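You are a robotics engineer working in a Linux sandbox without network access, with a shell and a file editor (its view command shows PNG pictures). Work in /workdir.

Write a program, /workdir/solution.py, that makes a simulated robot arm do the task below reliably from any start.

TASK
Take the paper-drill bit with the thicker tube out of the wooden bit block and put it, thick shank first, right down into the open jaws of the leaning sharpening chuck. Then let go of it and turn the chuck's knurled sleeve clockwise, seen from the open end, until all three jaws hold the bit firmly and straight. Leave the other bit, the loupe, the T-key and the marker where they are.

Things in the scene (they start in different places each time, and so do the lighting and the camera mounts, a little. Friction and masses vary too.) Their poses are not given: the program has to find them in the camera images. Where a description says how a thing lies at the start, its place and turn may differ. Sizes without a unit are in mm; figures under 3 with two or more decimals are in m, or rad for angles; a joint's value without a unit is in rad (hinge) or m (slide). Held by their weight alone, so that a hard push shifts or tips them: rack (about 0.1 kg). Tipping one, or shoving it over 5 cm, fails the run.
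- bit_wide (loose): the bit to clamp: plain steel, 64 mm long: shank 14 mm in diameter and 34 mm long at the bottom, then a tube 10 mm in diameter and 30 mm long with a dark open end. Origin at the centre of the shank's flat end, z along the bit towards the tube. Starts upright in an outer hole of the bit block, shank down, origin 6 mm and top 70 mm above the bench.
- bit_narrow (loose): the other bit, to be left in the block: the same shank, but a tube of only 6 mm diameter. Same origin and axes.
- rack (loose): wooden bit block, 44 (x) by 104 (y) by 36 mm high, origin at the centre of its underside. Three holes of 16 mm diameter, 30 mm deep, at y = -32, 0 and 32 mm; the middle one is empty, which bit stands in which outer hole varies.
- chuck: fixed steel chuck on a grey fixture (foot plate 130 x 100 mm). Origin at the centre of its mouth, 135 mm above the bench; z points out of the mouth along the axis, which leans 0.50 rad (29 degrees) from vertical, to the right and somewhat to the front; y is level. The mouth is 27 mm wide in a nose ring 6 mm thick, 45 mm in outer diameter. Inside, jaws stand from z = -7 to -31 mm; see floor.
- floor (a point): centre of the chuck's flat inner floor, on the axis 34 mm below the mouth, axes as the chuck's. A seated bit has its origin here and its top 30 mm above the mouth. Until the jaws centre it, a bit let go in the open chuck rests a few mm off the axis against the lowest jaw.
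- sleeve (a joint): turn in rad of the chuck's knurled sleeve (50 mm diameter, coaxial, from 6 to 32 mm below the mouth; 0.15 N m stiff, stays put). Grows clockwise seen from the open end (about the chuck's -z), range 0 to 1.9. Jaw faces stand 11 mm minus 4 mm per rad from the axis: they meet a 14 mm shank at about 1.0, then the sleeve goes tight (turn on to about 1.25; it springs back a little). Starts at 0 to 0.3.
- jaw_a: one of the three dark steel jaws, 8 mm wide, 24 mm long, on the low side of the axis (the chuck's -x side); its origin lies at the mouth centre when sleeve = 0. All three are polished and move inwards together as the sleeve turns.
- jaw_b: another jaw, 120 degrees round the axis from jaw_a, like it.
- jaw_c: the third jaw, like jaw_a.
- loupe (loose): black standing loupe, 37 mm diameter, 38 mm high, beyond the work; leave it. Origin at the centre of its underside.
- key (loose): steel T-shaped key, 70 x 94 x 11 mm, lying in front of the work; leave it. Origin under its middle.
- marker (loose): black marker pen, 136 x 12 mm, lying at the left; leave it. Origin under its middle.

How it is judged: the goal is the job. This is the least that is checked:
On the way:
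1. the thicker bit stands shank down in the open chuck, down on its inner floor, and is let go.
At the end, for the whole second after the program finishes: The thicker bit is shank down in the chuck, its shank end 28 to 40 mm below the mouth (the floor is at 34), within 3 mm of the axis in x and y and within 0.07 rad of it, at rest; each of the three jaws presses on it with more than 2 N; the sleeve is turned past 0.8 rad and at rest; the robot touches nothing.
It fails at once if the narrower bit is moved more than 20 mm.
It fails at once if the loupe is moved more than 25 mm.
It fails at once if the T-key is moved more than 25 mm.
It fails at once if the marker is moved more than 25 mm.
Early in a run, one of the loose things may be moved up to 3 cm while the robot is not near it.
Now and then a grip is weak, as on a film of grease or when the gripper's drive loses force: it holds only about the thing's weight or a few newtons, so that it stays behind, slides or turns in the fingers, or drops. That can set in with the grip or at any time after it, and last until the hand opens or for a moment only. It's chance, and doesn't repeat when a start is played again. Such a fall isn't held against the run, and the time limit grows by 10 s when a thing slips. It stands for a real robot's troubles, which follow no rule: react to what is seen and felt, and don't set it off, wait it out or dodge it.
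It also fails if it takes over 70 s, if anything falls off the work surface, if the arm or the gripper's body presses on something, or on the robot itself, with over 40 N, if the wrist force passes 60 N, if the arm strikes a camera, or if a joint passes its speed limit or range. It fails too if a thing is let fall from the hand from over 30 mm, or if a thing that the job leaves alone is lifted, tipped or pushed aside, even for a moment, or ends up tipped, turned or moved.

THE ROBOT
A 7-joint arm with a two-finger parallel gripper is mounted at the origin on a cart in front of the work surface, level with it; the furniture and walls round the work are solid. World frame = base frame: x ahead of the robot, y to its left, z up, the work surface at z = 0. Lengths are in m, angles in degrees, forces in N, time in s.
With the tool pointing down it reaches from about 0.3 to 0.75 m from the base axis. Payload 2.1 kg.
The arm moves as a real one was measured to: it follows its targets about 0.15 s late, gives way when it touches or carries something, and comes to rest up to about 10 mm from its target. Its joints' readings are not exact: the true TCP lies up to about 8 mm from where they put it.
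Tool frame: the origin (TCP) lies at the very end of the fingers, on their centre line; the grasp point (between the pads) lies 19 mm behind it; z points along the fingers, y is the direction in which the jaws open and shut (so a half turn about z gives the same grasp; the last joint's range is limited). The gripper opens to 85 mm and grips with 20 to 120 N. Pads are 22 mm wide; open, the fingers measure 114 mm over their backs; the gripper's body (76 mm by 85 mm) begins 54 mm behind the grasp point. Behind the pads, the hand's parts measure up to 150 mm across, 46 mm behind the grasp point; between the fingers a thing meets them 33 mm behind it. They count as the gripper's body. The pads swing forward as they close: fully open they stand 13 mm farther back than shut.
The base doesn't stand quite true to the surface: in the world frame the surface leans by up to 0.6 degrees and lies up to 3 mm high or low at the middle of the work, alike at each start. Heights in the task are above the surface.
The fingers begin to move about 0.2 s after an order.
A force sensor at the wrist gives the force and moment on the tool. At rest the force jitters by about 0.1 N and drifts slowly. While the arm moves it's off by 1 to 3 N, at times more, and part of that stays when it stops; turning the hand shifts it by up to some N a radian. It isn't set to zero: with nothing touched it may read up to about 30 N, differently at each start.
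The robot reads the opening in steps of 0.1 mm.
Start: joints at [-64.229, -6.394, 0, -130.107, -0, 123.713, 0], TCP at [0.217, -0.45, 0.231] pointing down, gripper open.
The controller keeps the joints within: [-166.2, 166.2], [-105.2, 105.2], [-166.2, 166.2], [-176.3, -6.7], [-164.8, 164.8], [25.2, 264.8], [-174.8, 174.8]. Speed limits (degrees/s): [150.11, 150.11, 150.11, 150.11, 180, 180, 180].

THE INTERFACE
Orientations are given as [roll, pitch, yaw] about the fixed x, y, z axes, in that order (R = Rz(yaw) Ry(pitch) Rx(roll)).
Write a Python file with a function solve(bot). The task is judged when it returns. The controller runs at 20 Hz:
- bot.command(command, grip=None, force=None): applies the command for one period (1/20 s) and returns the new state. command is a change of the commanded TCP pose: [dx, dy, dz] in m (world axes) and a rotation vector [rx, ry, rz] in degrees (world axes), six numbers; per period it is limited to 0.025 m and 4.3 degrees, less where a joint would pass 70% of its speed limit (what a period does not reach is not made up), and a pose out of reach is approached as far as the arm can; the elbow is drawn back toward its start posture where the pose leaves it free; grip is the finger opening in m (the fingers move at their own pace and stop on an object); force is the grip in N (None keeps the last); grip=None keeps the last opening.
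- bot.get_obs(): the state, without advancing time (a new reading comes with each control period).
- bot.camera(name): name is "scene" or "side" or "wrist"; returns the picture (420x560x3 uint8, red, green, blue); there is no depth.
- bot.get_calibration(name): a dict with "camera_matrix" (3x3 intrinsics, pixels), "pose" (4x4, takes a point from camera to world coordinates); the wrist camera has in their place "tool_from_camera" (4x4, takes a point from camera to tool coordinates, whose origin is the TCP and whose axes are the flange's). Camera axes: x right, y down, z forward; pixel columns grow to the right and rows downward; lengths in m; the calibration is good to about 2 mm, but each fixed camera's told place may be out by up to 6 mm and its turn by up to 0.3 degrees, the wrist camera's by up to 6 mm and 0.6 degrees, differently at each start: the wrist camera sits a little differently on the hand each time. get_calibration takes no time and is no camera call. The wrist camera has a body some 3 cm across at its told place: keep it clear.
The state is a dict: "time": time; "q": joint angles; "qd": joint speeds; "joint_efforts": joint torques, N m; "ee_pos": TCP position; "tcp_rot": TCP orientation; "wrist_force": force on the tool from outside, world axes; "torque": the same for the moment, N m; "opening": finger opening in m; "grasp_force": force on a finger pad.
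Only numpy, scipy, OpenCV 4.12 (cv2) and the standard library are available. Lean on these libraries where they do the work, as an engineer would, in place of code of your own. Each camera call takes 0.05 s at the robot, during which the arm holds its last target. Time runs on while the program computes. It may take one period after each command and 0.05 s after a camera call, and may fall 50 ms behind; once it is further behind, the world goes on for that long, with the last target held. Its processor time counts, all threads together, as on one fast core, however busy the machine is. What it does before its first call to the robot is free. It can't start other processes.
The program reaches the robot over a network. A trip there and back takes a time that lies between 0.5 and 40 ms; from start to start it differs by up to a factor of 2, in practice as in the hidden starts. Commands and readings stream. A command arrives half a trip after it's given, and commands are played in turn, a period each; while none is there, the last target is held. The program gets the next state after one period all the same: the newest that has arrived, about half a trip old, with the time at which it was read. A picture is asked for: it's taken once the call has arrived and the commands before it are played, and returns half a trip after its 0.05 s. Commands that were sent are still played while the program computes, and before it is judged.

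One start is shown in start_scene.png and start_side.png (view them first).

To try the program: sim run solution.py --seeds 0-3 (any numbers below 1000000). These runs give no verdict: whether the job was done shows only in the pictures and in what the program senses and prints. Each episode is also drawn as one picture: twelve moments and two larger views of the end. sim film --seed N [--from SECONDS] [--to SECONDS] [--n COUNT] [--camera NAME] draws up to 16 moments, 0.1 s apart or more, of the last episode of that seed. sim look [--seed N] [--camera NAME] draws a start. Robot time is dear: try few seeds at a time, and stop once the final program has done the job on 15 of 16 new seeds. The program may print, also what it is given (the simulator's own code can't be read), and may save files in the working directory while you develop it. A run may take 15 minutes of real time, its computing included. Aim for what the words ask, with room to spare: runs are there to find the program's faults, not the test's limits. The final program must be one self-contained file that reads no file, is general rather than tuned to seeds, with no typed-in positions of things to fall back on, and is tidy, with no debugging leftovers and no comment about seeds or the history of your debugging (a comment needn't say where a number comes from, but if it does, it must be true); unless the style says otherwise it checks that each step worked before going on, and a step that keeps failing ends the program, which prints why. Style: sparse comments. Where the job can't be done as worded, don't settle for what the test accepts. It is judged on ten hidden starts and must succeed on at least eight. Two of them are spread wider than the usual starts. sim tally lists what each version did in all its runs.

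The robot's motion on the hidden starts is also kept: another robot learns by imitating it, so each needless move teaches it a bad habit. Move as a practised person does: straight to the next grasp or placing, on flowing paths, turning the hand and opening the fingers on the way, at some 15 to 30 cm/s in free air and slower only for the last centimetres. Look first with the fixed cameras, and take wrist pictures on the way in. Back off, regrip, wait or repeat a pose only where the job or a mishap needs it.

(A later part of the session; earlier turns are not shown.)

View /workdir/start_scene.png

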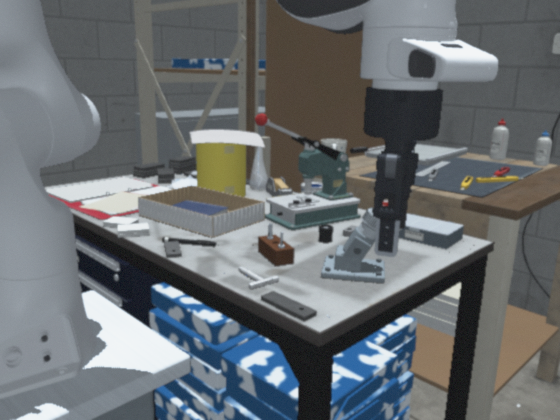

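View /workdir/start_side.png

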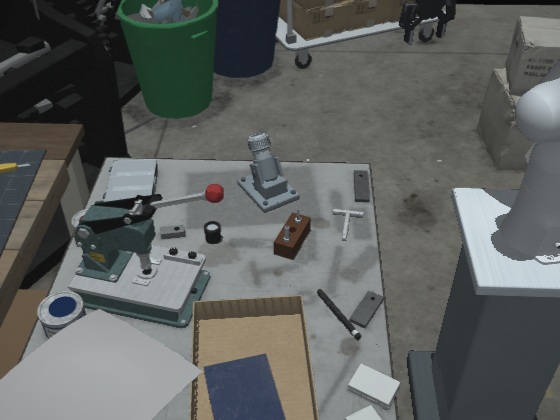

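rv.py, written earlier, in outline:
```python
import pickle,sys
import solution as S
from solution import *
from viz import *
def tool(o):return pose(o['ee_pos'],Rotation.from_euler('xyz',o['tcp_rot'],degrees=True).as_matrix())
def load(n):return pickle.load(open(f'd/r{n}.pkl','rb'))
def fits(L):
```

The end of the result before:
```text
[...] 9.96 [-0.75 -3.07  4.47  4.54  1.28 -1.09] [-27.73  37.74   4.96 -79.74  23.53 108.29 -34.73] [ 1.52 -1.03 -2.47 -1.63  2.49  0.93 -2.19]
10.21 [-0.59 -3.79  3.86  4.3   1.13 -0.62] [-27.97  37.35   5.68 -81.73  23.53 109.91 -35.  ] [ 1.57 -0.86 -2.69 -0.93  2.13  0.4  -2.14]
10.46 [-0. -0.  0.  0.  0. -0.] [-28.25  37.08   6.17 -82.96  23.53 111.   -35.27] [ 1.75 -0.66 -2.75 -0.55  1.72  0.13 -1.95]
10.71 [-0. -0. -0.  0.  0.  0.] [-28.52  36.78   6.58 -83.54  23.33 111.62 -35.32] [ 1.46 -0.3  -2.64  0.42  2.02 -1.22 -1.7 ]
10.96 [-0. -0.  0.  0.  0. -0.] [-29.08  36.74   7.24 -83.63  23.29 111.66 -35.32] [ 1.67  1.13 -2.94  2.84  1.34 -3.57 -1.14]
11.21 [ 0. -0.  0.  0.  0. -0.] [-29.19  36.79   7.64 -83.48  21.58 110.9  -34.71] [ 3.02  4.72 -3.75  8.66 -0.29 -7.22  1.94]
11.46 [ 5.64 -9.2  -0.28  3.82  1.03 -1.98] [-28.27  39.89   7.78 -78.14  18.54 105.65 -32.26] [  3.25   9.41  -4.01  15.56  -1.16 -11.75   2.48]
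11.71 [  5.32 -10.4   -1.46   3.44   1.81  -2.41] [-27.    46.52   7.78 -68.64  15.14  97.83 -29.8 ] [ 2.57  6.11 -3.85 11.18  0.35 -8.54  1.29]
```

```bash
cd /workdir; python3 - <<'E'
from rv import *
for n in '656712','111579','098301','081488':
    L=load(n);I=np.zeros(6);m={a:t for a,t,_ in L['marks']};print(n)
    for k,(o,sent,ref,ex,g) in enumerate(L['obs']):
        e=difference(ex,tool(o));I=np.clip(I+2.2*.05*e,-np.repeat([.012,.05],3),np.repeat([.012,.05],3))
        if k%8==0 and o['time']<m['release']:print('%.2f'%o['time'],'e',e*([1e3]*3+[57]*3),'I',I*([1e3]*3+[57]*3),'off',difference(sent,ref)*([1e3]*3+[57]*3))
E
```

```text
656712
0.97 e [-0.0 -0.0  0.0 -0.0  0.0 -0.0] I [-0.0 -0.0  0.0 -0.0  0.0 -0.0] off [ 1.5  3.0  1.0 -0.8 -0.8  0.3]
1.37 e [-4.6 -7.0  2.7 -0.0  0.1  0.0] I [-1.5 -2.7  1.8 -0.1 -0.0  0.0] off [-0.7  6.5  3.6 -2.2 -2.2  0.2]
1.77 e [ -6.2 -13.3   1.1   0.3   0.4  -0.8] I [ -6.3 -12.0   2.7   0.1   0.2  -0.3] off [-1.0  0.9  3.5 -1.7 -2.4  0.7]
2.17 e [ -6.3 -12.7   1.3   0.2   0.4  -1.3] I [-11.9 -12.0   3.8   0.3   0.5  -1.3] off [ 0.1 -0.7  3.0 -1.0 -2.4  0.9]
2.57 e [ -5.7 -11.7   1.0   0.1   0.4  -1.5] I [-12.0 -12.0   5.0   0.5   0.9  -2.6] off [ 2.1 -1.6 -0.2  0.1 -1.8 -0.5]
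2.97 e [ -6.7 -10.0  -0.7  -0.0   0.5  -1.5] I [-12.0 -12.0   5.4   0.6   1.3  -2.9] off [ 9.6 -0.9 -2.3  0.9 -0.5 -0.2]
3.42 e [-6.1 -8.2  0.9  0.1 -0.0 -1.6] I [-12.0 -12.0   5.7   0.6   1.4  -2.9] off [ 9.6 -6.7 -5.2 -0.5 -0.7  0.7]
3.87 e [-3.5 -0.9  5.8  0.4  0.0 -1.1] I [-12.0 -12.0   9.6   0.9   1.5  -2.9] off [11.6  3.0 -1.4  0.3 -1.2  0.1]
4.33 e [-2.1 -2.2  6.3 -0.2 -0.2 -0.4] I [-12.0 -12.0  12.0   1.0   1.4  -2.9] off [ 8.3  3.6  0.6  0.4 -1.3 -0.2]
4.78 e [-0.1 -1.2  3.0 -0.2 -0.2 -0.1] I [-12.0 -12.0  12.0   0.9   1.3  -2.9] off [ 7.3  2.5  0.1  0.3 -1.2 -0.3]
5.17 e [-0.2  1.2  0.1 -0.1 -0.1  0.1] I [-12.0 -11.6  12.0   0.8   1.2  -2.8] off [ 3.2  1.2  2.6  0.4 -1.3  0.3]
5.58 e [-0.7  0.5 -0.5  0.0  0.1  0.0] I [-12.0 -10.9  11.6   0.8   1.2  -2.8] off [-5.7 -0.3  6.4 -0.5  0.5  0.2]
5.97 e [-1.2  1.2 -1.9  0.1  0.0  0.1] I [-12.0 -10.9  11.1   0.8   1.3  -2.8] off [-7.9 -0.4  5.4 -0.4  0.7  0.2]
6.38 e [-0.2  2.1 -4.2  0.2 -0.0  0.1] I [-12.0  -9.8   8.5   0.9   1.3  -2.7] off [-12.8   0.1   8.8  -0.1   0.9   0.3]
6.78 e [-1.2  4.0 -8.3 -0.1 -0.2 -0.0] I [-11.6  -7.6   2.5   1.0   1.2  -2.7] off [2.0 0.4 0.9 1.0 1.5 1.2]
7.17 e [-3.0  9.5 -4.0 -0.9 -0.8 -0.2] I [-12.0  -0.1  -2.1   0.5   0.5  -2.8] off [ 4.6  9.1 -2.7  2.3  1.8  1.6]
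7.58 e [-5.1  9.7 -1.2 -1.0 -0.6 -0.2] I [-12.0   9.0  -4.0  -0.4  -0.1  -2.9] off [ 7.5  9.0 -1.0  3.0  1.2  1.7]
8.07 e [-3.5  3.1 -0.1 -0.6 -0.0 -0.2] I [-12.0  12.0  -5.0  -1.2  -0.4  -2.9] off [4.2 6.2 0.5 2.6 0.1 1.1]
8.47 e [ 0.3 -5.5  1.3  0.4  1.1 -0.2] I [-11.4  10.9  -2.6  -1.1   0.1  -2.9] off [ 5.1 -3.1  7.1  0.8 -1.7 -0.6]
9.06 e [ 1.0 -0.7  0.8  0.6  0.0 -0.3] I [-10.8   7.0  -3.0  -1.2   0.7  -2.8] off [ 2.6 -9.7  2.9 -1.3 -0.1  0.3]
9.46 e [-0.7  0.9  4.0  0.1 -0.0 -0.0] I [-10.5   7.4  -1.7  -0.8   0.6  -2.9] off [ 4.6 -3.5  4.4  0.9 -1.2 -0.7]
9.86 e [-2.3 -1.1  3.5 -0.2 -0.0  0.3] I [-12.0   7.4   1.4  -0.9   0.6  -2.7] off [ 2.5 -4.5  6.6  0.6 -1.2 -0.5]
10.26 e [-1.2 -2.0  1.9 -0.4 -0.0  0.4] I [-12.0   6.2   3.2  -1.3   0.6  -2.4] off [ 1.2 -5.1  6.0  0.3 -1.1 -0.2]
111579
0.82 e [-0.0 -0.0 -0.0 -0.0 -0.0 -0.0] I [-0.0 -0.0 -0.0 -0.0 -0.0 -0.0] off [ 2.3  2.1  0.6 -1.0 -1.0  0.4]
1.22 e [-4.9 -6.9  3.3  0.0  0.2  0.0] I [-1.6 -2.7  2.0 -0.1  0.0  0.0] off [-0.9  6.8  3.6 -2.3 -2.4  0.2]
1.62 e [ -6.3 -13.4   1.8   0.4   0.6  -0.9] I [ -6.5 -12.0   3.5   0.2   0.5  -0.4] off [-1.1  1.0  3.8 -1.9 -2.6  0.7]
2.02 e [ -6.5 -12.5   2.0   0.3   0.6  -1.4] I [-12.0 -12.0   5.3   0.5   1.0  -1.5] off [-0.0 -0.8  3.7 -1.2 -2.5  1.0]
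2.42 e [ -5.7 -11.5   1.2   0.2   0.7  -1.6] I [-12.0 -12.0   7.0   0.7   1.5  -2.8] off [ 2.8 -2.6 -2.6 -0.1 -1.7  1.0]
2.82 e [-4.2 -9.8  1.8  0.2  0.6 -1.7] I [-12.0 -12.0   8.2   0.9   2.1  -2.9] off [14.7  0.5 -0.9  0.3 -1.2  2.0]
3.27 e [-5.7 -2.8  3.2  0.5  0.0 -1.7] I [-12.0 -12.0   9.6   1.1   2.2  -2.9] off [13.2 -0.7 -1.5 -0.2 -0.9  0.2]
3.73 e [-4.9 -1.4  4.9  0.4 -0.1 -0.7] I [-12.0 -12.0  12.0   1.5   2.1  -2.9] off [11.2  1.6 -2.9  0.5 -1.2 -0.3]
4.22 e [-1.3 -1.5  3.5 -0.2 -0.2 -0.0] I [-12.0 -12.0  12.0   1.4   1.9  -2.9] off [ 8.3  2.5 -0.8  0.4 -1.4 -0.2]
4.62 e [-0.1  0.9  2.0  0.1 -0.1 -0.2] I [-12.0 -11.9  12.0   1.3   1.8  -2.9] off [ 6.5 -0.2  0.5  0.5 -1.4 -0.9]
5.03 e [-0.4  1.3 -0.5 -0.1  0.0  0.4] I [-12.0 -10.3  11.9   1.3   1.8  -2.8] off [ 6.4 -0.1  0.5  0.4 -1.3 -0.8]
5.42 e [-0.6 -0.6  0.1  0.2  0.1 -0.4] I [-12.0 -10.1  11.6   1.3   1.8  -2.6] off [-6.5  0.2  7.6 -0.6  0.5  0.7]
5.83 e [-0.4  0.3 -2.7  0.2  0.0  0.2] I [-12.0 -10.1  10.1   1.6   1.9  -2.8] off [-8.8 -1.8  7.6 -0.1  0.6  0.1]
6.22 e [ 1.9  1.8 -6.6 -0.0 -0.1  0.3] I [-11.4  -9.1   6.2   1.6   1.9  -2.6] off [-8.6 -5.0  4.3 -0.0  0.9  0.3]
6.62 e [-4.4  6.1 -5.5 -0.5 -1.0 -0.2] I [-12.0  -4.5  -0.1   1.5   1.6  -2.5] off [ 6.4  7.2 -2.7  1.7  1.9  1.7]
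7.03 e [-5.4  9.9 -2.8 -1.0 -1.0 -0.3] I [-12.0   2.2  -3.7   0.7   0.6  -2.8] off [ 8.6  7.8 -3.1  2.5  1.3  1.6]
7.48 e [-6.8 10.3 -2.4 -0.9 -0.5 -0.1] I [-12.0  10.6  -5.4  -0.2  -0.0  -2.9] off [10.8  7.2 -1.2  2.9  0.9  1.6]
7.93 e [ 1.8 -4.0  2.3  0.2  0.5  0.1] I [-11.8  10.2  -5.9  -0.4   0.1  -2.8] off [-1.2 -3.0  1.3  0.2  1.0 -0.6]
8.38 e [ 3.8 -2.8 -1.8  0.6  0.7 -0.2] I [-8.3  7.5 -4.2  0.2  0.8 -2.9] off [ 8.5 -7.1  4.0  1.6 -1.5 -1.1]
8.83 e [-3.0 -1.7  2.0 -0.6  0.3  0.5] I [-7.9  6.2 -2.0 -0.1  1.1 -2.5] off [ 4.9 -9.0  4.2 -1.0 -0.0  0.4]
9.23 e [-1.8 -1.1  2.0  0.1 -0.1  0.1] I [-9.9  5.3  0.7  0.0  1.0 -2.5] off [ 5.8 -7.8  6.8  1.0 -1.0 -0.4]
9.63 e [-1.7 -2.1  0.8 -0.7  0.3  0.3] I [-11.0   4.8   3.1  -0.4   1.1  -2.2] off [ 3.4 -9.0  6.4  0.4 -0.6 -0.1]
10.03 e [-1.7  0.2 -1.7 -0.2  0.4  0.2] I [-11.8   4.3   3.5  -0.9   1.3  -1.9] off [ 2.6 -8.0  5.4  0.2 -0.3  0.1]
098301
0.52 e [ 0.1 -0.0  0.0 -0.0 -0.0  0.0] I [ 0.0 -0.0  0.0 -0.0 -0.0  0.0] off [ 1.4  2.8  0.8 -0.9 -0.8  0.6]
0.92 e [-3.7 -7.4  2.9 -0.0  0.1  0.0] I [-1.1 -2.8  1.9 -0.1 -0.0  0.1] off [-0.9  7.4  4.0 -2.4 -2.4  0.2]
1.32 e [ -4.8 -14.0   1.3   0.3   0.4  -1.0] I [ -4.7 -12.0   2.9   0.1   0.3  -0.4] off [-0.5  1.7  3.9 -2.0 -2.6  0.9]
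1.72 e [ -4.9 -13.5   1.7   0.2   0.4  -1.6] I [ -9.2 -12.0   4.3   0.3   0.6  -1.6] off [ 0.9  0.5  3.3 -1.2 -2.7  1.2]
2.12 e [ -4.7 -12.7   1.6   0.1   0.4  -1.8] I [-12.0 -12.0   5.8   0.5   0.9  -2.9] off [ 2.0 -0.4  2.4 -0.4 -2.5  1.3]
2.57 e [ -1.9 -10.8   1.8   0.2   0.7  -2.1] I [-12.0 -12.0   6.7   0.6   1.4  -2.9] off [11.0 -4.7 -2.1  0.8 -0.9  1.8]
2.97 e [-1.5  1.3  7.2  0.4 -0.2 -1.3] I [-12.0 -11.8   8.8   0.8   1.7  -2.9] off [ 9.4 -2.7 -5.6 -0.6 -1.0  0.7]
3.47 e [-2.1 -0.8  6.2 -0.0 -0.4 -0.6] I [-12.0 -10.7  12.0   1.0   1.7  -2.9] off [11.1  1.9  0.4  0.0 -0.9  0.3]
3.92 e [-1.0 -0.8  3.0 -0.0 -0.2 -0.5] I [-12.0 -11.4  12.0   0.9   1.4  -2.9] off [ 8.7  1.9 -0.8  0.1 -1.0 -0.2]
4.33 e [-0.1 -0.6  1.6 -0.1 -0.2 -0.2] I [-12.0 -12.0  12.0   0.8   1.2  -2.9] off [ 5.5 -0.9  0.3 -0.0 -1.2  0.1]
4.72 e [-0.8  0.1 -0.4 -0.1  0.1 -0.1] I [-12.0 -12.0  11.9   0.7   1.3  -2.9] off [ 1.9 -0.4  5.1  0.0 -0.0  0.1]
5.12 e [-0.2  1.0  0.5 -0.0 -0.0 -0.1] I [-12.0 -11.3  11.9   0.6   1.3  -2.9] off [-7.3 -0.5  7.6 -0.2  0.5  0.1]
5.53 e [ 0.1 -1.6 -3.1  0.0 -0.0 -0.0] I [-12.0 -11.2  10.2   0.6   1.3  -2.8] off [-10.1  -0.6   9.6   0.1   0.6  -0.9]
5.92 e [ 1.0 -0.3 -7.8 -0.1 -0.3 -0.0] I [-11.3 -10.7   5.8   0.6   1.1  -2.6] off [1.4 0.0 4.2 0.5 1.1 0.5]
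6.33 e [-5.6  4.8 -7.6 -0.2 -0.8 -0.3] I [-12.0  -9.1  -2.4   0.3   0.8  -2.7] off [ 6.9  6.9 -4.8  2.0  2.7  1.4]
6.72 e [-10.0   8.7  -0.6  -0.7  -1.1  -0.1] I [-12.0  -3.0  -6.0  -0.2  -0.1  -2.9] off [ 7.3  5.5 -3.3  2.7  2.1  1.5]
7.17 e [-5.8  5.2  0.6 -0.5 -0.3  0.0] I [-12.0   3.3  -6.0  -0.8  -0.7  -2.8] off [ 7.4  1.4 -0.3  3.2  1.4  1.3]
7.74 e [ 2.4  0.5 -2.8  0.7  1.1  0.2] I [-11.3   5.0  -4.0  -0.9  -0.4  -2.8] off [ 0.8 -2.3  2.9 -0.8 -1.1  0.3]
8.14 e [-0.0 -1.4  2.7  0.6  0.1 -0.1] I [-9.4  3.6 -3.5 -0.5 -0.0 -2.8] off [ 1.7 -3.0  3.8 -0.3 -1.1  0.2]
8.60 e [-0.4 -0.7  3.7 -0.4  0.0  0.2] I [-9.9  3.2 -0.4 -0.6 -0.0 -2.7] off [ 3.5 -0.3  6.1  1.0 -1.6 -0.4]
9.00 e [-0.2 -1.8  1.8 -0.5  0.1  0.2] I [-10.2   1.9   1.5  -1.0   0.1  -2.5] off [ 2.4 -2.6  5.7  0.6 -1.4 -0.2]
9.40 e [-1.7 -0.8 -1.5 -0.5  0.4  0.4] I [-10.6   1.1   2.1  -1.5   0.2  -2.2] off [ 0.5 -3.1  3.7  0.1 -0.9  0.2]
081488
0.99 e [ 0.0  0.0 -0.0  0.0  0.0  0.0] I [ 0.0  0.0 -0.0  0.0  0.0  0.0] off [ 1.0  3.3  1.0 -0.8 -0.7  0.4]
1.39 e [-3.5 -7.5  2.6 -0.0  0.1  0.0] I [-1.0 -2.9  1.8 -0.1 -0.0  0.0] off [-0.9  7.5  4.0 -2.4 -2.4  0.2]
1.79 e [ -4.5 -14.2   0.9   0.3   0.3  -0.8] I [ -4.4 -12.0   2.4   0.1   0.2  -0.3] off [-0.7  1.7  3.7 -2.0 -2.6  0.8]
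2.19 e [ -4.6 -13.8   1.2   0.2   0.3  -1.3] I [ -8.5 -12.0   3.4   0.3   0.4  -1.3] off [ 0.7  0.5  2.9 -1.3 -2.7  1.0]
2.59 e [ -4.3 -13.0   1.2   0.0   0.4  -1.5] I [-12.0 -12.0   4.5   0.4   0.7  -2.5] off [ 1.8 -0.5  2.0 -0.4 -2.4 -0.5]
2.99 e [ -1.4 -10.9   0.5   0.2   0.6  -1.4] I [-12.0 -12.0   5.1   0.5   1.1  -2.9] off [10.8  2.1 -0.8  1.2 -0.8 -0.2]
3.39 e [ -4.5 -11.5   0.9  -0.2   0.0  -1.5] I [-12.0 -12.0   4.5   0.5   1.5  -2.9] off [10.6  0.5 -2.0 -0.3 -0.0  0.3]
3.84 e [-3.8 -0.5  4.6  0.5  0.1 -1.5] I [-12.0 -12.0   5.9   0.7   1.5  -2.9] off [10.1  2.5 -4.0  0.3 -0.9  0.6]
4.30 e [-2.8 -0.1  5.9  0.4  0.0 -0.8] I [-12.0 -12.0  11.1   1.1   1.6  -2.9] off [10.0  6.7 -2.1  1.0 -1.0 -0.1]
4.80 e [-0.5 -3.0  4.7 -0.3 -0.3 -0.2] I [-12.0 -12.0  12.0   1.1   1.5  -2.9] off [ 6.4  7.5 -1.5  1.2 -0.8 -0.2]
5.20 e [ 0.3 -0.9  2.6 -0.2 -0.2 -0.0] I [-12.0 -12.0  12.0   1.0   1.4  -2.9] off [ 5.4  4.8 -0.1  1.1 -0.8 -0.4]
5.60 e [-0.2  0.3  0.3 -0.1  0.0 -0.0] I [-12.0 -11.4  12.0   0.8   1.3  -2.8] off [-1.2  1.5  4.5  0.9 -1.0  0.4]
6.00 e [-0.5 -0.4  0.6 -0.1  0.0 -0.0] I [-12.0 -11.6  12.0   0.7   1.3  -2.8] off [-5.1 -3.3  7.1 -0.9  0.3  0.1]
6.40 e [-1.3  1.4 -2.3  0.1  0.1  0.1] I [-12.0 -11.2  11.1   0.8   1.3  -2.8] off [-7.0 -2.6  5.6 -0.7  0.5  0.2]
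6.80 e [-0.0  1.9 -5.5  0.1 -0.1  0.1] I [-12.0  -9.9   7.8   0.9   1.4  -2.7] off [-12.2  -3.9   8.3  -0.4   0.9   0.4]
7.20 e [-2.1  8.8 -6.6 -0.1 -0.1 -0.0] I [-12.0  -6.2   1.5   1.0   1.2  -2.7] off [-1.4  7.9  2.4  1.0  1.4  1.6]
7.60 e [-2.9  9.4 -2.6 -0.9 -0.7 -0.2] I [-12.0   1.7  -2.2   0.4   0.7  -2.8] off [ 2.0 11.0 -1.5  1.8  1.8  1.7]
8.00 e [-4.9  9.4 -1.3 -0.9 -0.6 -0.2] I [-12.0  10.3  -3.7  -0.4   0.1  -2.9] off [ 5.9 10.5 -0.9  2.6  1.3  1.7]
8.46 e [-5.5  7.4 -0.4 -0.9 -0.3 -0.2] I [-12.0  12.0  -4.8  -1.2  -0.2  -2.9] off [9.2 6.0 1.3 3.0 0.9 1.6]
8.91 e [-1.3 -2.2  2.4  0.2  0.6  0.1] I [-12.0  11.7  -3.5  -1.5  -0.1  -2.8] off [ 1.0  0.4  6.5  0.9 -2.3 -0.8]
9.37 e [ 0.6 -4.8  2.3 -0.0  0.3  0.1] I [-10.9  10.6  -2.9  -1.5   0.3  -2.6] off [ 2.9 -0.3  4.2  0.6 -2.0 -0.6]
9.82 e [-0.0 -5.1  4.4  0.3  0.0 -0.7] I [-9.9  8.7 -1.1 -1.4  0.4 -2.7] off [ 1.9 -3.4 -0.8 -1.0 -0.2 -0.6]
10.22 e [ 0.0 -2.6  3.0 -0.2  0.2 -0.3] I [-9.7  6.9  1.6 -1.3  0.5 -2.9] off [ 4.6 -0.7 -0.9  0.7 -1.1 -0.9]
```

```bash
cd /workdir; python3 - <<'E'
from rv import *
for n in '656712','111579','081488':
    L=load(n);I=np.zeros(6);m={a:t for a,t,_ in L['marks']};print(n)
    for k,(o,sent,ref,ex,g) in enumerate(L['obs'][:-1]):
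        e=difference(L['obs'][k+1][3],tool(o))
        if L['obs'][k+1][0]['time']-o['time']>.08:e=e0
        e0=e;I=np.clip(I+2.2*.05*e,-np.repeat([.012,.05],3),np.repeat([.012,.05],3))
        if (k%8==0 or o['time']>m['insert']+.5 and k%2==0) and o['time']<m['release']:print('%.2f'%o['time'],'e',e*([1e3]*3+[57]*3),'I',I*([1e3]*3+[57]*3),'off',difference(sent,ref)*([1e3]*3+[57]*3),o['qd'],o['joint_efforts'][[0,2,4,6]])
E
```

```text
656712
0.97 e [-0.0  0.0  0.0 -0.0  0.0  0.0] I [-0.0  0.0  0.0 -0.0  0.0  0.0] off [ 1.5  3.0  1.0 -0.8 -0.8  0.3] [-0.0  0.0 -0.0  0.1 -0.1 -0.1  0.0] [ 0.2  0.1  0.7 -0.0]
1.37 e [-0.5  0.6  2.1 -0.1 -0.1  1.0] I [ 0.1  0.3  1.5 -0.2 -0.1  0.4] off [-0.7  6.5  3.6 -2.2 -2.2  0.2] [ 10.2 -21.7   7.1 -24.6   5.0   8.4  -4.4] [ 2.2  1.8  1.7 -0.4]
1.77 e [ 0.2 -1.6  0.1  0.1  0.0  0.7] I [ 0.5 -0.3  1.7 -0.1 -0.1  1.3] off [-1.0  0.9  3.5 -1.7 -2.4  0.7] [ 22.2 -20.9  10.4 -24.6  10.8  10.1  -8.1] [ 1.1 -0.1  1.6 -0.4]
2.17 e [ 0.1 -0.9  0.4  0.0  0.0  0.3] I [ 0.4 -1.5  2.0 -0.0 -0.1  1.7] off [ 0.1 -0.7  3.0 -1.0 -2.4  0.9] [ 28.2 -11.5  10.6 -14.3  10.8  10.5  -2.7] [ 1.2 -1.0  1.6 -0.4]
2.57 e [ 0.7  0.1  0.0 -0.0  0.1  0.0] I [ 0.7 -1.8  2.3 -0.0 -0.1  1.8] off [ 2.1 -1.6 -0.2  0.1 -1.8 -0.5] [27.8 -0.1 12.2 -3.8  9.3 13.1 -0.0] [ 1.0 -1.6  1.6  0.2]
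2.97 e [-0.3  1.8 -1.6 -0.2  0.2  0.0] I [ 2.6 -0.9  1.9 -0.1  0.1  1.8] off [ 9.6 -0.9 -2.3  0.9 -0.5 -0.2] [23.6 20.4 11.1 15.3 -0.0 12.0  3.9] [ 1.1 -2.0  1.2  0.3]
3.42 e [-0.7  0.9 -1.2 -0.0 -0.3 -0.4] I [ 1.8 -0.3  1.0 -0.3 -0.1  1.7] off [ 9.6 -6.7 -5.2 -0.5 -0.7  0.7] [  9.1  22.9   5.5  10.9 -14.2  16.1   0.7] [-0.2 -2.8 -0.5  0.4]
3.87 e [-0.9 -0.3 -0.5  0.4  0.0 -1.0] I [ 1.5  1.8  0.8 -0.0 -0.1  0.9] off [11.6  3.0 -1.4  0.3 -1.2  0.1] [ -0.0  25.9  -2.4   6.5 -25.4  16.5  19.6] [ 0.5 -1.7 -0.5  0.4]
4.33 e [-0.4 -1.9  1.5 -0.2 -0.2 -0.4] I [ 1.0  1.5  0.9  0.1 -0.2  0.3] off [ 8.3  3.6  0.6  0.4 -1.3 -0.2] [ 12.8  17.4 -15.3   7.0 -16.1   9.7  13.3] [ 1.0  0.9 -0.4  0.4]
4.78 e [ 0.4 -1.0  0.8 -0.2 -0.2 -0.1] I [ 1.2  0.6  1.5 -0.0 -0.3  0.1] off [ 7.3  2.5  0.1  0.3 -1.2 -0.3] [ 10.5   7.3 -11.5   2.7  -1.4   5.0   1.5] [ 0.9  1.2 -0.4  0.3]
5.17 e [-0.1  1.2 -0.1 -0.1 -0.1  0.1] I [ 1.4  0.9  2.1 -0.1 -0.4  0.1] off [ 3.2  1.2  2.6  0.4 -1.3  0.3] [ 2.3  0.0 -2.6 -0.0 -0.0  1.4 -0.0] [ 1.4  1.3  0.7 -0.2]
5.58 e [-0.7  0.5 -0.1  0.0  0.1  0.0] I [ 0.9  1.6  1.7 -0.1 -0.3  0.1] off [-5.7 -0.3  6.4 -0.5  0.5  0.2] [ 3.2 -0.5 -2.4 -0.3  3.9 -0.1 -1.9] [ 1.3  1.2  1.4 -0.4]
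5.97 e [-1.2  1.2  0.8  0.1  0.0  0.1] I [ 0.1  1.6  2.6 -0.1 -0.3  0.2] off [-7.9 -0.4  5.4 -0.4  0.7  0.2] [ 1.5 -9.5 -0.0 -1.6  9.8 -7.9 -8.1] [ 1.4  1.8  1.4 -0.4]
6.38 e [-1.0  2.0  0.6  0.2 -0.0  0.1] I [-0.5  2.7  3.1  0.0 -0.3  0.2] off [-12.8   0.1   8.8  -0.1   0.9   0.3] [  0.8 -17.2   1.1  -3.4  15.2 -14.0 -12.2] [ 1.4  2.3  1.4 -0.4]
6.78 e [-0.4 -0.5 -2.3  0.3 -0.0 -0.0] I [-0.9  3.5  2.9  0.2 -0.4  0.3] off [2.0 0.4 0.9 1.0 1.5 1.2] [ -1.2 -11.5 -10.8  11.2  34.6 -25.4 -40.5] [-3.4 -3.0  1.8 -0.5]
7.17 e [ 2.2 -0.6 -1.4  0.0 -0.3 -0.2] I [ 0.1  3.5  1.4  0.3 -0.6  0.2] off [ 4.6  9.1 -2.7  2.3  1.8  1.6] [-16.2  17.8 -11.9  37.7  27.3 -35.9 -42.0] [-2.1 -1.6  1.4 -0.3]
7.58 e [ 0.3 -0.7  1.2 -0.1 -0.1 -0.2] I [ 1.2  3.5  1.6  0.3 -0.9  0.1] off [ 7.5  9.0 -1.0  3.0  1.2  1.7] [-20.7  29.8  -4.1  53.4  10.3 -44.1 -18.1] [-1.8 -1.2  1.7 -0.3]
8.07 e [ 1.1 -5.6  1.9  0.1  0.3 -0.1] I [ 1.7  1.9  2.7  0.2 -0.8 -0.0] off [4.2 6.2 0.5 2.6 0.1 1.1] [-16.6  41.3  -0.2  73.4   2.0 -45.2  -0.0] [-0.1  1.2  2.3 -0.2]
8.47 e [ 0.2 -5.2 -1.1  0.4  1.1 -0.1] I [ 3.3 -0.9  4.6  0.5 -0.1 -0.1] off [ 5.1 -3.1  7.1  0.8 -1.7 -0.6] [-1.5 -0.2  4.0 -0.0  0.2  0.5  0.0] [-3.0  0.7  1.4  0.1]
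8.57 e [-0.0 -4.2 -5.5  0.2  1.1 -0.1] I [ 3.3 -1.9  3.6  0.6  0.1 -0.1] off [ 5.0 -3.0  3.9  0.8 -1.4 -0.6] [-4.3 -0.0  3.7 -4.7 -0.0  1.1  0.0] [-1.8  1.5  1.2 -0.0]
8.68 e [ 0.6 -2.9 -6.1  0.0  0.9  0.0] I [ 3.4 -2.5  2.3  0.6  0.3 -0.1] off [ 6.1 -1.2  2.7  0.6 -1.4 -0.5] [ -3.9   0.5   5.3 -11.8  -0.1   8.5   0.0] [ 1.0  3.4  1.1 -0.2]
8.83 e [-0.2 -4.3 -0.5 -0.6  0.5  0.4] I [ 3.5 -3.3  2.0  0.5  0.4 -0.0] off [ 5.3 -6.9  7.2 -0.1 -0.9 -0.1] [ 0.1 -0.0  5.0 -8.6 -0.1  8.3  0.1] [-1.1  2.0  0.7 -0.2]
9.06 e [ 0.1  1.0 -2.5  0.5  0.1 -0.3] I [ 3.4 -3.7  1.7  0.5  0.5  0.0] off [ 2.6 -9.7  2.9 -1.3 -0.1  0.3] [ 0.0 -0.1 -0.0  0.0 -5.8  0.5  0.1] [-0.5  2.4  0.8 -0.0]
9.16 e [ 0.4  2.6 -2.7  0.7 -0.1 -0.4] I [ 3.5 -3.2  1.1  0.6  0.5 -0.1] off [ 5.8 -3.4  1.4  1.1 -1.0 -0.6] [-0.3 -0.1  1.8 -3.9  0.6  2.8  0.1] [0.2 3.8 1.7 0.0]
9.26 e [ 0.3  0.1  0.4  0.4 -0.2 -0.4] I [ 3.6 -3.0  1.0  0.7  0.4 -0.2] off [ 5.3 -4.9  1.9  0.9 -1.1 -0.7] [-3.1  0.0  6.4 -8.5 -0.1  7.4 -0.0] [-1.9  2.1  2.0 -0.0]
9.36 e [ 0.1 -0.5  3.3  0.2 -0.2 -0.3] I [ 3.6 -3.1  1.6  0.8  0.4 -0.3] off [ 5.3 -5.3  4.3  0.8 -1.2 -0.7] [-3.4  0.0  4.2 -5.1 -0.0  6.7  0.1] [-1.9  2.2  1.8 -0.1]
9.46 e [-1.0  1.5  2.7  0.1 -0.1 -0.1] I [ 3.5 -2.9  2.3  0.8  0.4 -0.3] off [ 4.6 -3.5  4.4  0.9 -1.2 -0.7] [-3.9 -0.0  4.4 -2.5  0.1  4.8 -0.0] [-0.4  3.4  1.8 -0.2]
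9.56 e [-2.1  2.4  1.4 -0.0  0.0  0.0] I [ 3.1 -2.4  2.6  0.8  0.4 -0.3] off [ 3.9 -3.1  4.4  0.8 -1.1 -0.7] [-2.7 -1.1  5.1 -6.9  0.0  6.3  0.0] [ 0.3  3.9  1.8 -0.2]
9.66 e [-2.5  1.0  1.5 -0.2 -0.0  0.1] I [ 2.5 -2.1  2.9  0.8  0.4 -0.3] off [ 3.7 -4.1  5.4  0.7 -1.2 -0.7] [ -0.8  -1.4   4.2 -10.0  -0.0   8.4   0.1] [-0.8  3.3  1.6 -0.2]
9.76 e [-2.8 -0.2  2.0 -0.2 -0.0  0.1] I [ 1.9 -2.1  3.3  0.7  0.4 -0.2] off [ 3.1 -4.8  6.6  0.6 -1.2 -0.6] [-0.5 -1.8  3.0 -9.5 -0.1  8.6  0.1] [-1.6  3.0  1.4 -0.3]
9.86 e [-2.8 -0.1  1.4 -0.2 -0.0  0.3] I [ 1.3 -2.1  3.7  0.7  0.4 -0.2] off [ 2.5 -4.5  6.6  0.6 -1.2 -0.5] [-1.5 -2.5  2.8 -9.2  0.0  6.9 -0.0] [-1.3  3.3  1.3 -0.3]
9.96 e [-2.2  0.2  0.4 -0.3 -0.1  0.4] I [ 0.8 -2.1  3.8  0.6  0.4 -0.1] off [ 2.5 -4.0  6.1  0.6 -1.2 -0.4] [-1.7 -2.5  3.1 -9.1 -0.0  6.2 -0.9] [-0.6  3.8  1.2 -0.4]
10.06 e [-1.6 -0.2  0.0 -0.4 -0.1  0.4] I [ 0.4 -2.1  3.8  0.5  0.3  0.0] off [ 2.3 -4.3  5.9  0.5 -1.2 -0.3] [-1.0 -1.6  3.2 -8.5  0.0  6.9 -1.3] [-0.7  3.8  1.1 -0.4]
10.16 e [-1.6 -1.1  0.4 -0.4 -0.0  0.4] I [ 0.1 -2.3  3.9  0.5  0.3  0.1] off [ 1.8 -4.9  6.1  0.4 -1.1 -0.2] [-0.5 -0.9  2.5 -6.8  0.0  6.3 -1.0] [-1.3  3.5  0.9 -0.3]
10.26 e [-1.5 -1.4  0.6 -0.4 -0.0  0.4] I [-0.3 -2.6  4.0  0.4  0.3  0.2] off [ 1.2 -5.1  6.0  0.3 -1.1 -0.2] [-0.9 -0.9  1.8 -5.4 -0.1  4.7 -1.1] [-1.4  3.5  0.7 -0.4]
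10.36 e [-1.2 -1.1  0.3 -0.5  0.0  0.4] I [-0.6 -2.9  4.1  0.3  0.3  0.3] off [ 1.1 -5.1  6.0  0.2 -1.1 -0.1] [-1.4 -1.2  1.9 -4.9  0.0  4.0 -1.2] [-1.0  3.9  0.6 -0.4]
10.46 e [-1.4 -0.6 -0.7 -0.4  0.2  0.4] I [-0.8 -3.0  4.0  0.2  0.4  0.3] off [ 1.1 -5.3  5.8  0.1 -1.0  0.0] [-1.3 -1.6  2.0 -2.9  0.2  3.4 -0.3] [-0.4  4.2  0.5 -0.3]
10.56 e [-1.8  0.1 -2.4 -0.4  0.3  0.4] I [-1.2 -3.1  3.6  0.1  0.4  0.4] off [ 0.2 -4.9  4.2  0.1 -0.8  0.2] [-1.0 -1.5  1.5 -2.6 -0.8  2.4 -0.2] [-0.2  4.4  0.3 -0.4]
111579
0.82 e [ 0.0  0.0 -0.0 -0.0 -0.0 -0.0] I [ 0.0  0.0 -0.0 -0.0 -0.0 -0.0] off [ 2.3  2.1  0.6 -1.0 -1.0  0.4] [-0.0  0.0 -0.1  0.0  0.1  0.1 -0.0] [ 0.2  0.1  0.7 -0.0]
1.22 e [-0.5  0.6  2.5 -0.2 -0.2  1.1] I [ 0.1  0.3  1.7 -0.2 -0.1  0.5] off [-0.9  6.8  3.6 -2.3 -2.4  0.2] [ 10.4 -23.0   6.0 -27.5   7.6  13.4  -9.2] [ 2.1  1.7  1.7 -0.4]
1.62 e [ 0.3 -1.9  0.6  0.1  0.1  0.8] I [ 0.6 -0.5  2.2 -0.2 -0.1  1.4] off [-1.1  1.0  3.8 -1.9 -2.6  0.7] [ 24.0 -21.9   8.1 -28.1  13.8  17.1 -13.8] [ 1.1 -0.1  1.6 -0.4]
2.02 e [ 0.2 -0.9  0.8 -0.0  0.1  0.2] I [ 0.7 -1.7  2.9 -0.1 -0.1  1.8] off [-0.0 -0.8  3.7 -1.2 -2.5  1.0] [ 31.1 -11.7   7.7 -17.8  13.4  18.5  -8.3] [ 1.1 -0.7  1.6 -0.4]
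2.42 e [ 1.1  0.1 -0.0 -0.1  0.1  0.1] I [ 1.2 -2.0  3.5 -0.2 -0.0  1.9] off [ 2.8 -2.6 -2.6 -0.1 -1.7  1.0] [31.9  0.1  9.7 -7.6 11.5 21.8 -5.0] [ 1.1 -1.1  1.4 -0.4]
2.82 e [ 3.7  1.8  1.5 -0.1  0.0  0.0] I [ 4.1 -1.3  3.7 -0.3  0.1  1.9] off [14.7  0.5 -0.9  0.3 -1.2  2.0] [26.7 21.9  8.7 13.1  1.7 21.6 -3.2] [ 0.9 -1.5  1.2 -0.4]
3.27 e [-1.9  0.1 -1.6  0.4 -0.1 -1.4] I [ 3.0  0.2  2.5 -0.3 -0.1  1.3] off [13.2 -0.7 -1.5 -0.2 -0.9  0.2] [ 3.0 28.6  5.7 10.9 -9.7 21.2  7.2] [-0.4 -2.0 -0.7  0.5]
3.73 e [-1.1 -0.1 -0.4  0.5 -0.2 -0.8] I [ 1.7 -0.0  1.5  0.1 -0.2  0.3] off [11.2  1.6 -2.9  0.5 -1.2 -0.3] [ 11.2  28.9 -23.1  12.3 -65.5  16.6  54.5] [ 1.2 -1.9 -0.4  0.3]
4.22 e [ 0.0 -1.2  0.5 -0.2 -0.2 -0.0] I [ 1.4 -0.6  2.2  0.0 -0.4  0.1] off [ 8.3  2.5 -0.8  0.4 -1.4 -0.2] [ 13.6  11.5 -17.8   5.1   0.0   7.3   0.1] [ 1.2  0.2 -0.4  0.2]
4.62 e [ 0.3  1.0  0.9  0.1 -0.1 -0.2] I [ 1.8 -0.4  2.8 -0.0 -0.5 -0.0] off [ 6.5 -0.2  0.5  0.5 -1.4 -0.9] [ 1.1  3.7 -3.9  1.8  0.0  2.3  0.0] [ 1.0 -0.2  1.0  0.2]
5.03 e [-0.4  1.3 -0.5 -0.1  0.0  0.4] I [ 1.8  1.2  3.0 -0.0 -0.5  0.1] off [ 6.4 -0.1  0.5  0.4 -1.3 -0.8] [ 0.2  0.1 -0.1  0.1  1.4  0.1  0.0] [ 0.9 -0.5  1.3  0.1]
5.42 e [-0.6 -0.6  1.7  0.2  0.1 -0.4] I [ 1.3  1.5  3.3 -0.1 -0.5  0.2] off [-6.5  0.2  7.6 -0.6  0.5  0.7] [ 0.1 -5.2  0.1 -1.0 -0.1 -4.2 -3.5] [ 0.5  0.6  1.1 -0.4]
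5.83 e [-0.4  0.3  0.2  0.2  0.0  0.2] I [ 0.6  1.4  4.0  0.2 -0.4 -0.0] off [-8.8 -1.8  7.6 -0.1  0.6  0.1] [ -8.9 -10.3   9.6  -2.0   9.1  -8.7  -7.6] [-1.1  1.2  1.3 -0.4]
6.22 e [-0.8  1.5  0.4 -0.0 -0.1  0.3] I [-0.1  2.4  4.6  0.2 -0.4  0.2] off [-8.6 -5.0  4.3 -0.0  0.9  0.3] [  0.1 -32.8   3.0 -10.5  21.3 -22.6 -18.1] [-1.2  0.5  1.4 -0.4]
6.62 e [-0.1 -1.2 -2.2  0.1 -0.5 -0.2] I [-0.4  3.6  2.9  0.4 -0.5  0.2] off [ 6.4  7.2 -2.7  1.7  1.9  1.7] [  0.1   8.0 -19.1  29.5  45.5 -39.0 -55.6] [-2.0 -2.4  1.2 -0.4]
7.03 e [ 1.1  0.3 -0.4 -0.2 -0.4 -0.3] I [ 0.7  2.3  1.6  0.3 -1.0 -0.1] off [ 8.6  7.8 -3.1  2.5  1.3  1.6] [-18.5  29.3  -7.6  51.3  13.7 -45.2 -23.0] [-1.0 -0.7  1.2 -0.4]
7.48 e [-0.4  1.0 -0.1 -0.1  0.1 -0.1] I [ 0.8  2.2  2.0  0.2 -1.1 -0.3] off [10.8  7.2 -1.2  2.9  0.9  1.6] [-20.3  40.2  -0.2  69.3   3.0 -48.7  -1.4] [ 1.5  0.7  1.8 -0.4]
7.93 e [ 4.9 -6.1  2.4  0.5  0.9  0.1] I [ 2.6 -2.6  2.9  0.4 -0.5 -0.4] off [-1.2 -3.0  1.3  0.2  1.0 -0.6] [ -6.3  23.6  -0.0  34.6  -1.6 -20.9   5.8] [0.8 1.3 0.6 0.3]
8.13 e [ 4.6 -2.2  4.2  0.8  0.9  0.3] I [ 4.8 -3.9  4.7  0.7 -0.1 -0.3] off [ 3.8 -7.3  6.7 -0.6 -0.8 -0.2] [-2.7 -0.0  6.2  0.2 -4.1  0.6 -0.0] [-0.3  1.0  0.7  0.0]
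8.28 e [ 3.2 -2.7 -4.5  0.8  0.9 -0.3] I [ 5.5 -4.5  4.0  0.9  0.1 -0.3] off [ 5.6 -8.9  4.0  0.2 -0.9 -0.7] [-1.9 -0.3  4.3 -2.5 -3.1  0.6 -0.0] [-1.8  0.2  0.5  0.2]
8.38 e [ 2.9 -1.6 -4.8  0.6  0.7 -0.2] I [ 6.2 -4.9  2.8  1.0  0.2 -0.4] off [ 8.5 -7.1  4.0  1.6 -1.5 -1.1] [ -5.1   0.5   7.1 -12.3   0.1  10.4  -0.0] [-2.4  0.5  1.4 -0.0]
8.48 e [ 2.8 -0.2  0.2  0.1  0.4  0.2] I [ 6.8 -5.1  2.6  1.1  0.3 -0.4] off [ 9.7 -6.8  7.3  1.4 -1.3 -0.7] [ -7.9   1.4  10.7 -13.1  -0.1  12.4   0.0] [-0.4  1.5  1.8 -0.3]
8.63 e [ 0.3 -0.3  2.2 -0.5  0.3  0.5] I [ 7.1 -5.1  2.8  1.0  0.4 -0.3] off [ 9.5 -6.8  6.6  1.2 -1.1 -0.5] [-3.6  0.0  7.2 -3.5  0.0  6.1 -0.1] [-0.3  1.7  1.4 -0.3]
8.73 e [-2.6 -1.0  0.2 -0.5  0.4  0.5] I [ 6.7 -5.3  3.0  0.9  0.5 -0.2] off [ 7.6 -7.7  4.3  0.6 -0.6 -0.3] [-1.6 -0.0  4.0 -3.5  0.0  5.1  0.0] [-1.5  1.4  1.0 -0.4]
8.83 e [-3.5 -1.1  0.6 -0.6  0.3  0.5] I [ 6.0 -5.5  3.1  0.8  0.5 -0.1] off [ 4.9 -9.0  4.2 -1.0 -0.0  0.4] [-0.7  0.1  2.3 -5.9 -3.3  5.0 -0.3] [-0.2  2.1  0.2 -0.4]
8.93 e [-2.5  0.1  2.6 -0.0 -0.1  0.2] I [ 5.4 -5.6  3.5  0.8  0.5 -0.0] off [ 5.5 -8.6  6.8 -0.8 -0.3  0.3] [ -0.0  -0.7   3.7  -5.8 -10.2   5.8  -0.0] [ 0.2  2.4  0.6 -0.3]
9.03 e [-2.9  0.2  2.0  0.4 -0.2 -0.1] I [ 4.8 -5.5  4.0  0.8  0.5 -0.0] off [ 5.4 -8.2  7.5 -0.2 -0.5 -0.0] [-0.0 -2.4  3.7 -6.8 -3.0  6.3 -0.1] [-1.1  1.8  0.6 -0.2]
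9.13 e [-3.5 -0.6 -0.1  0.3 -0.0 -0.1] I [ 4.0 -5.6  4.1  0.9  0.5 -0.1] off [ 5.4 -7.9  6.4  0.8 -0.8 -0.4] [-1.6 -3.0  3.6 -9.2  0.0  5.7  0.0] [-2.4  1.3  0.6 -0.2]
9.23 e [-2.5 -0.1 -0.1  0.0 -0.0  0.1] I [ 3.4 -5.7  4.1  0.9  0.5 -0.1] off [ 5.8 -7.8  6.8  1.0 -1.0 -0.4] [ -5.2  -1.2   5.8 -10.8  -0.0   7.3  -0.5] [-1.8  1.9  1.1 -0.4]
9.33 e [-1.3  1.3  1.7 -0.3 -0.0  0.3] I [ 3.1 -5.5  4.4  0.9  0.5 -0.0] off [ 5.8 -7.5  8.4  0.8 -1.0 -0.2] [-4.9 -0.1  6.0 -8.9  0.0  7.3 -2.0] [ 0.1  3.2  1.0 -0.4]
9.43 e [-1.5  1.2  2.0 -0.6  0.1  0.4] I [ 2.8 -5.2  4.8  0.8  0.5  0.1] off [ 5.1 -7.4  8.7  0.6 -0.8 -0.2] [-1.9 -0.9  4.8 -6.1  0.1  5.6  0.1] [ 0.2  3.4  0.7 -0.3]
9.53 e [-2.4 -0.5  0.4 -0.8  0.3  0.4] I [ 2.3 -5.2  5.0  0.6  0.5  0.2] off [ 3.8 -8.5  7.4  0.5 -0.7 -0.2] [-0.0 -2.5  3.1 -6.4 -0.3  4.8  0.0] [-1.2  2.5  0.3 -0.3]
9.63 e [-2.2 -1.5 -0.6 -0.7  0.3  0.3] I [ 1.8 -5.5  4.9  0.4  0.6  0.2] off [ 3.4 -9.0  6.4  0.4 -0.6 -0.1] [-0.7 -2.2  2.0 -7.4 -2.4  4.9 -0.0] [-1.9  2.2  0.3 -0.3]
9.73 e [-1.0 -0.7  0.0 -0.6  0.2  0.3] I [ 1.5 -5.7  4.8  0.3  0.6  0.3] off [ 4.0 -8.2  7.0  0.3 -0.7 -0.0] [-2.0 -0.9  2.4 -6.5 -1.9  5.1 -0.1] [-1.0  2.9  0.4 -0.4]
9.83 e [-0.4 -0.1  0.7 -0.6  0.1  0.4] I [ 1.4 -5.8  5.0  0.2  0.7  0.4] off [ 4.0 -8.0  7.9  0.2 -0.7  0.1] [-2.0 -0.4  3.5 -4.6 -1.5  4.4 -0.4] [-0.4  3.4  0.3 -0.4]
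9.93 e [-1.6  0.2 -0.9 -0.4  0.3  0.3] I [ 1.1 -5.8  4.9  0.1  0.7  0.4] off [ 2.6 -8.1  6.7  0.1 -0.4  0.2] [-1.3 -1.5  2.9 -2.5 -2.8  2.8  0.0] [-0.5  3.4  0.3 -0.3]
10.03 e [-1.9  0.5 -2.4 -0.2  0.4  0.2] I [ 0.7 -5.7  4.4  0.0  0.8  0.5] off [ 2.6 -8.0  5.4  0.2 -0.3  0.1] [-1.3 -1.4  2.2 -2.6 -1.9  3.0  0.0] [-0.7  3.3  0.2 -0.2]
081488
0.99 e [ 0.0  0.1 -0.0  0.0  0.0  0.0] I [ 0.0  0.0 -0.0  0.0  0.0  0.0] off [ 1.0  3.3  1.0 -0.8 -0.7  0.4] [ 0.0 -0.0 -0.1  0.0  0.1  0.0 -0.1] [ 0.1  0.1  0.7 -0.1]
1.39 e [-0.5  0.6  2.0 -0.1 -0.1  1.0] I [ 0.1  0.3  1.6 -0.2 -0.1  0.4] off [-0.9  7.5  4.0 -2.4 -2.4  0.2] [  9.2 -25.7   6.0 -27.8   5.1   7.4  -6.5] [ 2.0  1.7  1.7 -0.4]
1.79 e [ 0.0 -1.7  0.0  0.1 -0.0  0.7] I [ 0.4 -0.3  1.5 -0.1 -0.1  1.3] off [-0.7  1.7  3.7 -2.0 -2.6  0.8] [ 21.9 -28.6   8.9 -29.8  10.9   6.6  -8.8] [ 1.1 -0.2  1.6 -0.4]
2.19 e [ 0.0 -1.2  0.4  0.0 -0.1  0.2] I [ 0.3 -1.6  1.7 -0.0 -0.2  1.6] off [ 0.7  0.5  2.9 -1.3 -2.7  1.0] [ 30.2 -22.0  10.4 -20.2  12.3   5.2  -1.2] [ 1.2 -1.2  1.6 -0.4]
2.59 e [ 0.3 -0.3  0.4 -0.1  0.1  0.0] I [ 0.5 -2.2  2.1 -0.1 -0.2  1.7] off [ 1.8 -0.5  2.0 -0.4 -2.4 -0.5] [30.5 -7.8 16.8 -8.2 14.7  8.7  3.0] [ 1.2 -2.3  1.6  0.4]
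2.99 e [ 3.2  1.8 -0.3  0.0  0.3  0.1] I [ 1.6 -1.7  2.0 -0.1 -0.0  1.7] off [10.8  2.1 -0.8  1.2 -0.8 -0.2] [26.8 10.7 18.2  1.6  9.5 18.0  4.3] [ 1.0 -3.8  1.5  0.4]
3.39 e [ 0.1  1.1  0.0 -0.3 -0.3  0.0] I [ 1.8 -0.3  0.6 -0.2  0.1  1.7] off [10.6  0.5 -2.0 -0.3 -0.0  0.3] [13.4 27.0 20.7 16.2 -8.5 17.5  9.0] [ 1.1 -3.9 -0.5  0.4]
3.84 e [-0.6  5.4  0.8  0.5 -0.1 -0.8] I [ 1.5  1.7  0.2 -0.1 -0.1  1.4] off [10.1  2.5 -4.0  0.3 -0.9  0.6] [  0.3  30.9   8.3   9.9 -28.7  24.3  17.2] [ 1.1 -3.1 -0.4  0.4]
4.30 e [-0.4  0.6 -0.4  0.3  0.0 -0.7] I [ 0.9  2.8  0.4  0.3 -0.0  0.6] off [10.0  6.7 -2.1  1.0 -1.0 -0.1] [ -2.2  29.8  -6.2   7.6 -53.9  17.7  41.0] [-0.4 -1.6 -0.8  0.5]
4.80 e [ 0.5 -2.7  1.3 -0.3 -0.3 -0.2] I [ 0.5  2.6  0.7  0.3 -0.1  0.2] off [ 6.4  7.5 -1.5  1.2 -0.8 -0.2] [ 18.6  11.9 -21.2   5.5 -20.8   5.1  18.2] [ 0.8  1.0 -0.3  0.3]
5.20 e [ 0.7 -0.7  1.2 -0.2 -0.2 -0.0] I [ 0.9  1.6  1.3  0.1 -0.3  0.1] off [ 5.4  4.8 -0.1  1.1 -0.8 -0.4] [ 15.0   4.9 -15.5   2.3  -2.2   3.6   2.5] [ 0.9  1.4 -0.2  0.3]
5.60 e [-0.2  0.3  0.2 -0.1  0.0 -0.0] I [ 0.7  2.1  1.8 -0.0 -0.4  0.2] off [-1.2  1.5  4.5  0.9 -1.0  0.4] [ 8.2 -0.0 -6.3 -1.3 -0.0  1.2 -0.1] [ 1.0  1.1  1.4 -0.3]
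6.00 e [-0.5 -0.4  1.5 -0.1  0.0 -0.0] I [ 0.5  2.0  2.4 -0.1 -0.3  0.2] off [-5.1 -3.3  7.1 -0.9  0.3  0.1] [ 5.3 -2.8 -2.1 -0.2 11.2 -3.1 -7.9] [ 1.1  1.2  1.6 -0.4]
6.40 e [-1.3  1.4  0.6  0.1  0.1  0.1] I [-0.4  2.3  3.5 -0.1 -0.3  0.2] off [-7.0 -2.6  5.6 -0.7  0.5  0.2] [  4.1 -10.4   0.0  -2.2  18.8  -7.7 -14.5] [ 1.2  2.0  1.6 -0.4]
6.80 e [-1.5  1.6  0.7  0.1 -0.1  0.1] I [-1.6  3.6  3.9  0.1 -0.3  0.3] off [-12.2  -3.9   8.3  -0.4   0.9   0.4] [  5.2 -24.6   0.9  -5.3  27.6 -18.7 -20.7] [ 1.5  1.7  1.5 -0.4]
7.20 e [ 0.7  2.0 -2.2  0.4  0.1 -0.0] I [-1.5  4.4  3.1  0.4 -0.3  0.3] off [-1.4  7.9  2.4  1.0  1.4  1.6] [  2.1  -7.9 -22.4   7.7  43.2 -16.1 -56.8] [-0.4 -2.7  1.8 -0.5]
7.60 e [ 2.6 -0.8 -0.4 -0.1 -0.3 -0.2] I [ 0.3  3.9  1.8  0.5 -0.5  0.2] off [ 2.0 11.0 -1.5  1.8  1.8  1.7] [-10.0  13.5 -23.7  28.1  31.8 -28.7 -52.3] [-1.6 -0.9  1.3 -0.3]
8.00 e [ 0.8 -0.9  0.9 -0.1 -0.2 -0.2] I [ 1.5  3.4  2.1  0.4 -0.8 -0.0] off [ 5.9 10.5 -0.9  2.6  1.3  1.7] [-21.7  24.2  -9.3  41.0  16.3 -38.5 -29.5] [-1.6 -1.4  1.5 -0.3]
8.46 e [-0.2 -1.3  1.6 -0.1  0.1 -0.1] I [ 1.5  2.9  2.8  0.2 -0.9 -0.1] off [9.2 6.0 1.3 3.0 0.9 1.6] [-22.7  33.0   0.1  54.3   6.0 -41.6  -6.7] [-1.5 -1.8  2.1 -0.4]
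8.91 e [-0.9 -2.6  0.3  0.3  0.7  0.1] I [ 1.0  2.5  4.1  0.3 -0.5 -0.0] off [ 1.0  0.4  6.5  0.9 -2.3 -0.8] [-4.5 -0.2  5.0 -2.3 -0.0  0.6  0.0] [-3.0 -2.0  1.0 -0.3]
9.01 e [ 0.3 -0.5 -3.1  0.2  0.6  0.2] I [ 1.0  2.2  3.6  0.4 -0.4 -0.0] off [ 2.6  1.1  4.5  0.7 -2.3 -0.7] [-10.6  -0.1   8.4  -4.1  -0.0   2.6  -1.9] [-1.6 -0.6  1.9 -0.4]
9.11 e [ 1.6  3.1 -4.0  0.0  0.6  0.4] I [ 1.3  2.7  2.7  0.4 -0.3  0.1] off [ 3.3  4.2  3.8  0.6 -2.2 -0.5] [ -9.3   0.0  11.0 -10.1  -0.0   9.4  -4.1] [ 1.9  2.1  2.2 -0.4]
9.27 e [ 1.4 -1.2 -0.5 -0.1  0.4  0.1] I [ 1.6  2.9  2.2  0.4 -0.2  0.1] off [ 3.7  0.9  6.2  0.5 -2.1 -0.6] [ -1.4   0.0   9.7 -11.5  -0.1  13.2  -0.2] [-1.0 -0.2  2.1 -0.4]
9.37 e [ 0.8 -3.0 -0.1 -0.1  0.3  0.1] I [ 1.8  2.2  2.2  0.4 -0.1  0.1] off [ 2.9 -0.3  4.2  0.6 -2.0 -0.6] [-1.6 -0.1  4.8 -6.2  0.0  9.1 -0.6] [-3.6 -1.7  1.9 -0.4]
9.52 e [ 0.2  0.9 -2.1  0.0  0.3  0.2] I [ 1.8  2.3  1.8  0.4 -0.1  0.2] off [ 2.5  1.0 -0.3 -0.4 -1.1  0.2] [-4.9 -0.2  4.4 -6.8  0.1  4.9 -3.2] [ 0.5  1.7  1.7 -0.4]
9.62 e [ 1.6  1.0 -1.4 -0.1  0.1  0.1] I [ 2.1  2.6  1.4  0.4 -0.0  0.2] off [ 3.1  0.6 -3.0 -1.2 -0.6  0.4] [-0.2  1.0  5.6 -7.7 -0.5  7.1  0.0] [ 2.1  2.9  0.3 -0.4]
9.72 e [ 1.0 -2.5  0.9 -0.0  0.0 -0.3] I [ 2.3  2.2  1.5  0.3 -0.0  0.2] off [ 3.0 -2.1 -1.7 -1.2 -0.4 -0.1] [ 0.1  2.8  8.1 -4.9 -4.9  9.9 -0.1] [-0.7  0.2  0.3  0.0]
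9.82 e [-0.6 -3.9  2.2  0.3  0.1 -0.6] I [2.3 1.4 1.9 0.4 0.0 0.0] off [ 1.9 -3.4 -0.8 -1.0 -0.2 -0.6] [ 0.1  1.7  3.3 -3.7 -2.7  7.1 -0.0] [-2.7 -0.8  0.4  0.3]
9.92 e [-0.5 -1.6  1.7  0.3  0.1 -0.5] I [ 2.1  0.8  2.4  0.5  0.0 -0.1] off [ 2.2 -1.9 -0.7 -0.8 -0.3 -0.5] [-2.3 -0.0  2.0 -4.4 -1.3  3.6  0.0] [-1.3  0.9  0.3  0.3]
10.02 e [ 0.1  0.3  0.8  0.2  0.0 -0.4] I [ 2.1  0.8  2.6  0.5  0.0 -0.2] off [ 3.7  0.1 -1.2 -0.3 -0.7 -0.5] [-3.7  0.0  5.6 -5.0  0.0  4.5  0.0] [0.2 2.2 0.4 0.2]
10.12 e [-0.1 -0.7  0.7 -0.0  0.1 -0.4] I [ 2.1  0.8  2.7  0.5  0.1 -0.3] off [ 4.8  0.1 -1.4  0.6 -1.2 -0.7] [-4.1  0.2  8.0 -5.8 -0.0  7.1  0.1] [-1.0  1.4  0.8  0.1]
10.22 e [-0.3 -1.9  1.5 -0.2  0.2 -0.3] I [ 2.1  0.4  3.0  0.5  0.1 -0.3] off [ 4.6 -0.7 -0.9  0.7 -1.1 -0.9] [-5.4  1.0  7.5 -5.0  0.1  6.5 -0.1] [-2.2  0.5  1.2 -0.0]
10.32 e [-0.2 -1.0  2.2 -0.4  0.2 -0.1] I [ 2.0  0.1  3.5  0.4  0.1 -0.4] off [ 4.6 -0.2 -0.3  0.6 -1.1 -0.8] [-5.8  0.9  5.6 -3.0  0.0  3.7  0.0] [-1.1  1.5  1.1 -0.0]
10.42 e [-0.2  0.2  1.5 -0.5  0.2  0.1] I [ 2.0  0.1  3.9  0.3  0.2 -0.4] off [ 4.7  0.6 -0.1  0.4 -1.0 -0.7] [-4.3  0.1  5.3 -2.3  0.0  2.8 -0.0] [ 0.1  2.6  0.9 -0.0]
10.52 e [-1.7  0.3 -0.4 -0.6  0.4  0.1] I [ 1.7  0.2  3.9  0.2  0.3 -0.3] off [ 3.2 -0.4 -0.9  0.1 -0.7 -0.6] [-2.6  0.1  4.4 -0.3  0.1  3.1 -0.0] [-0.0  2.6  0.6  0.1]
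```

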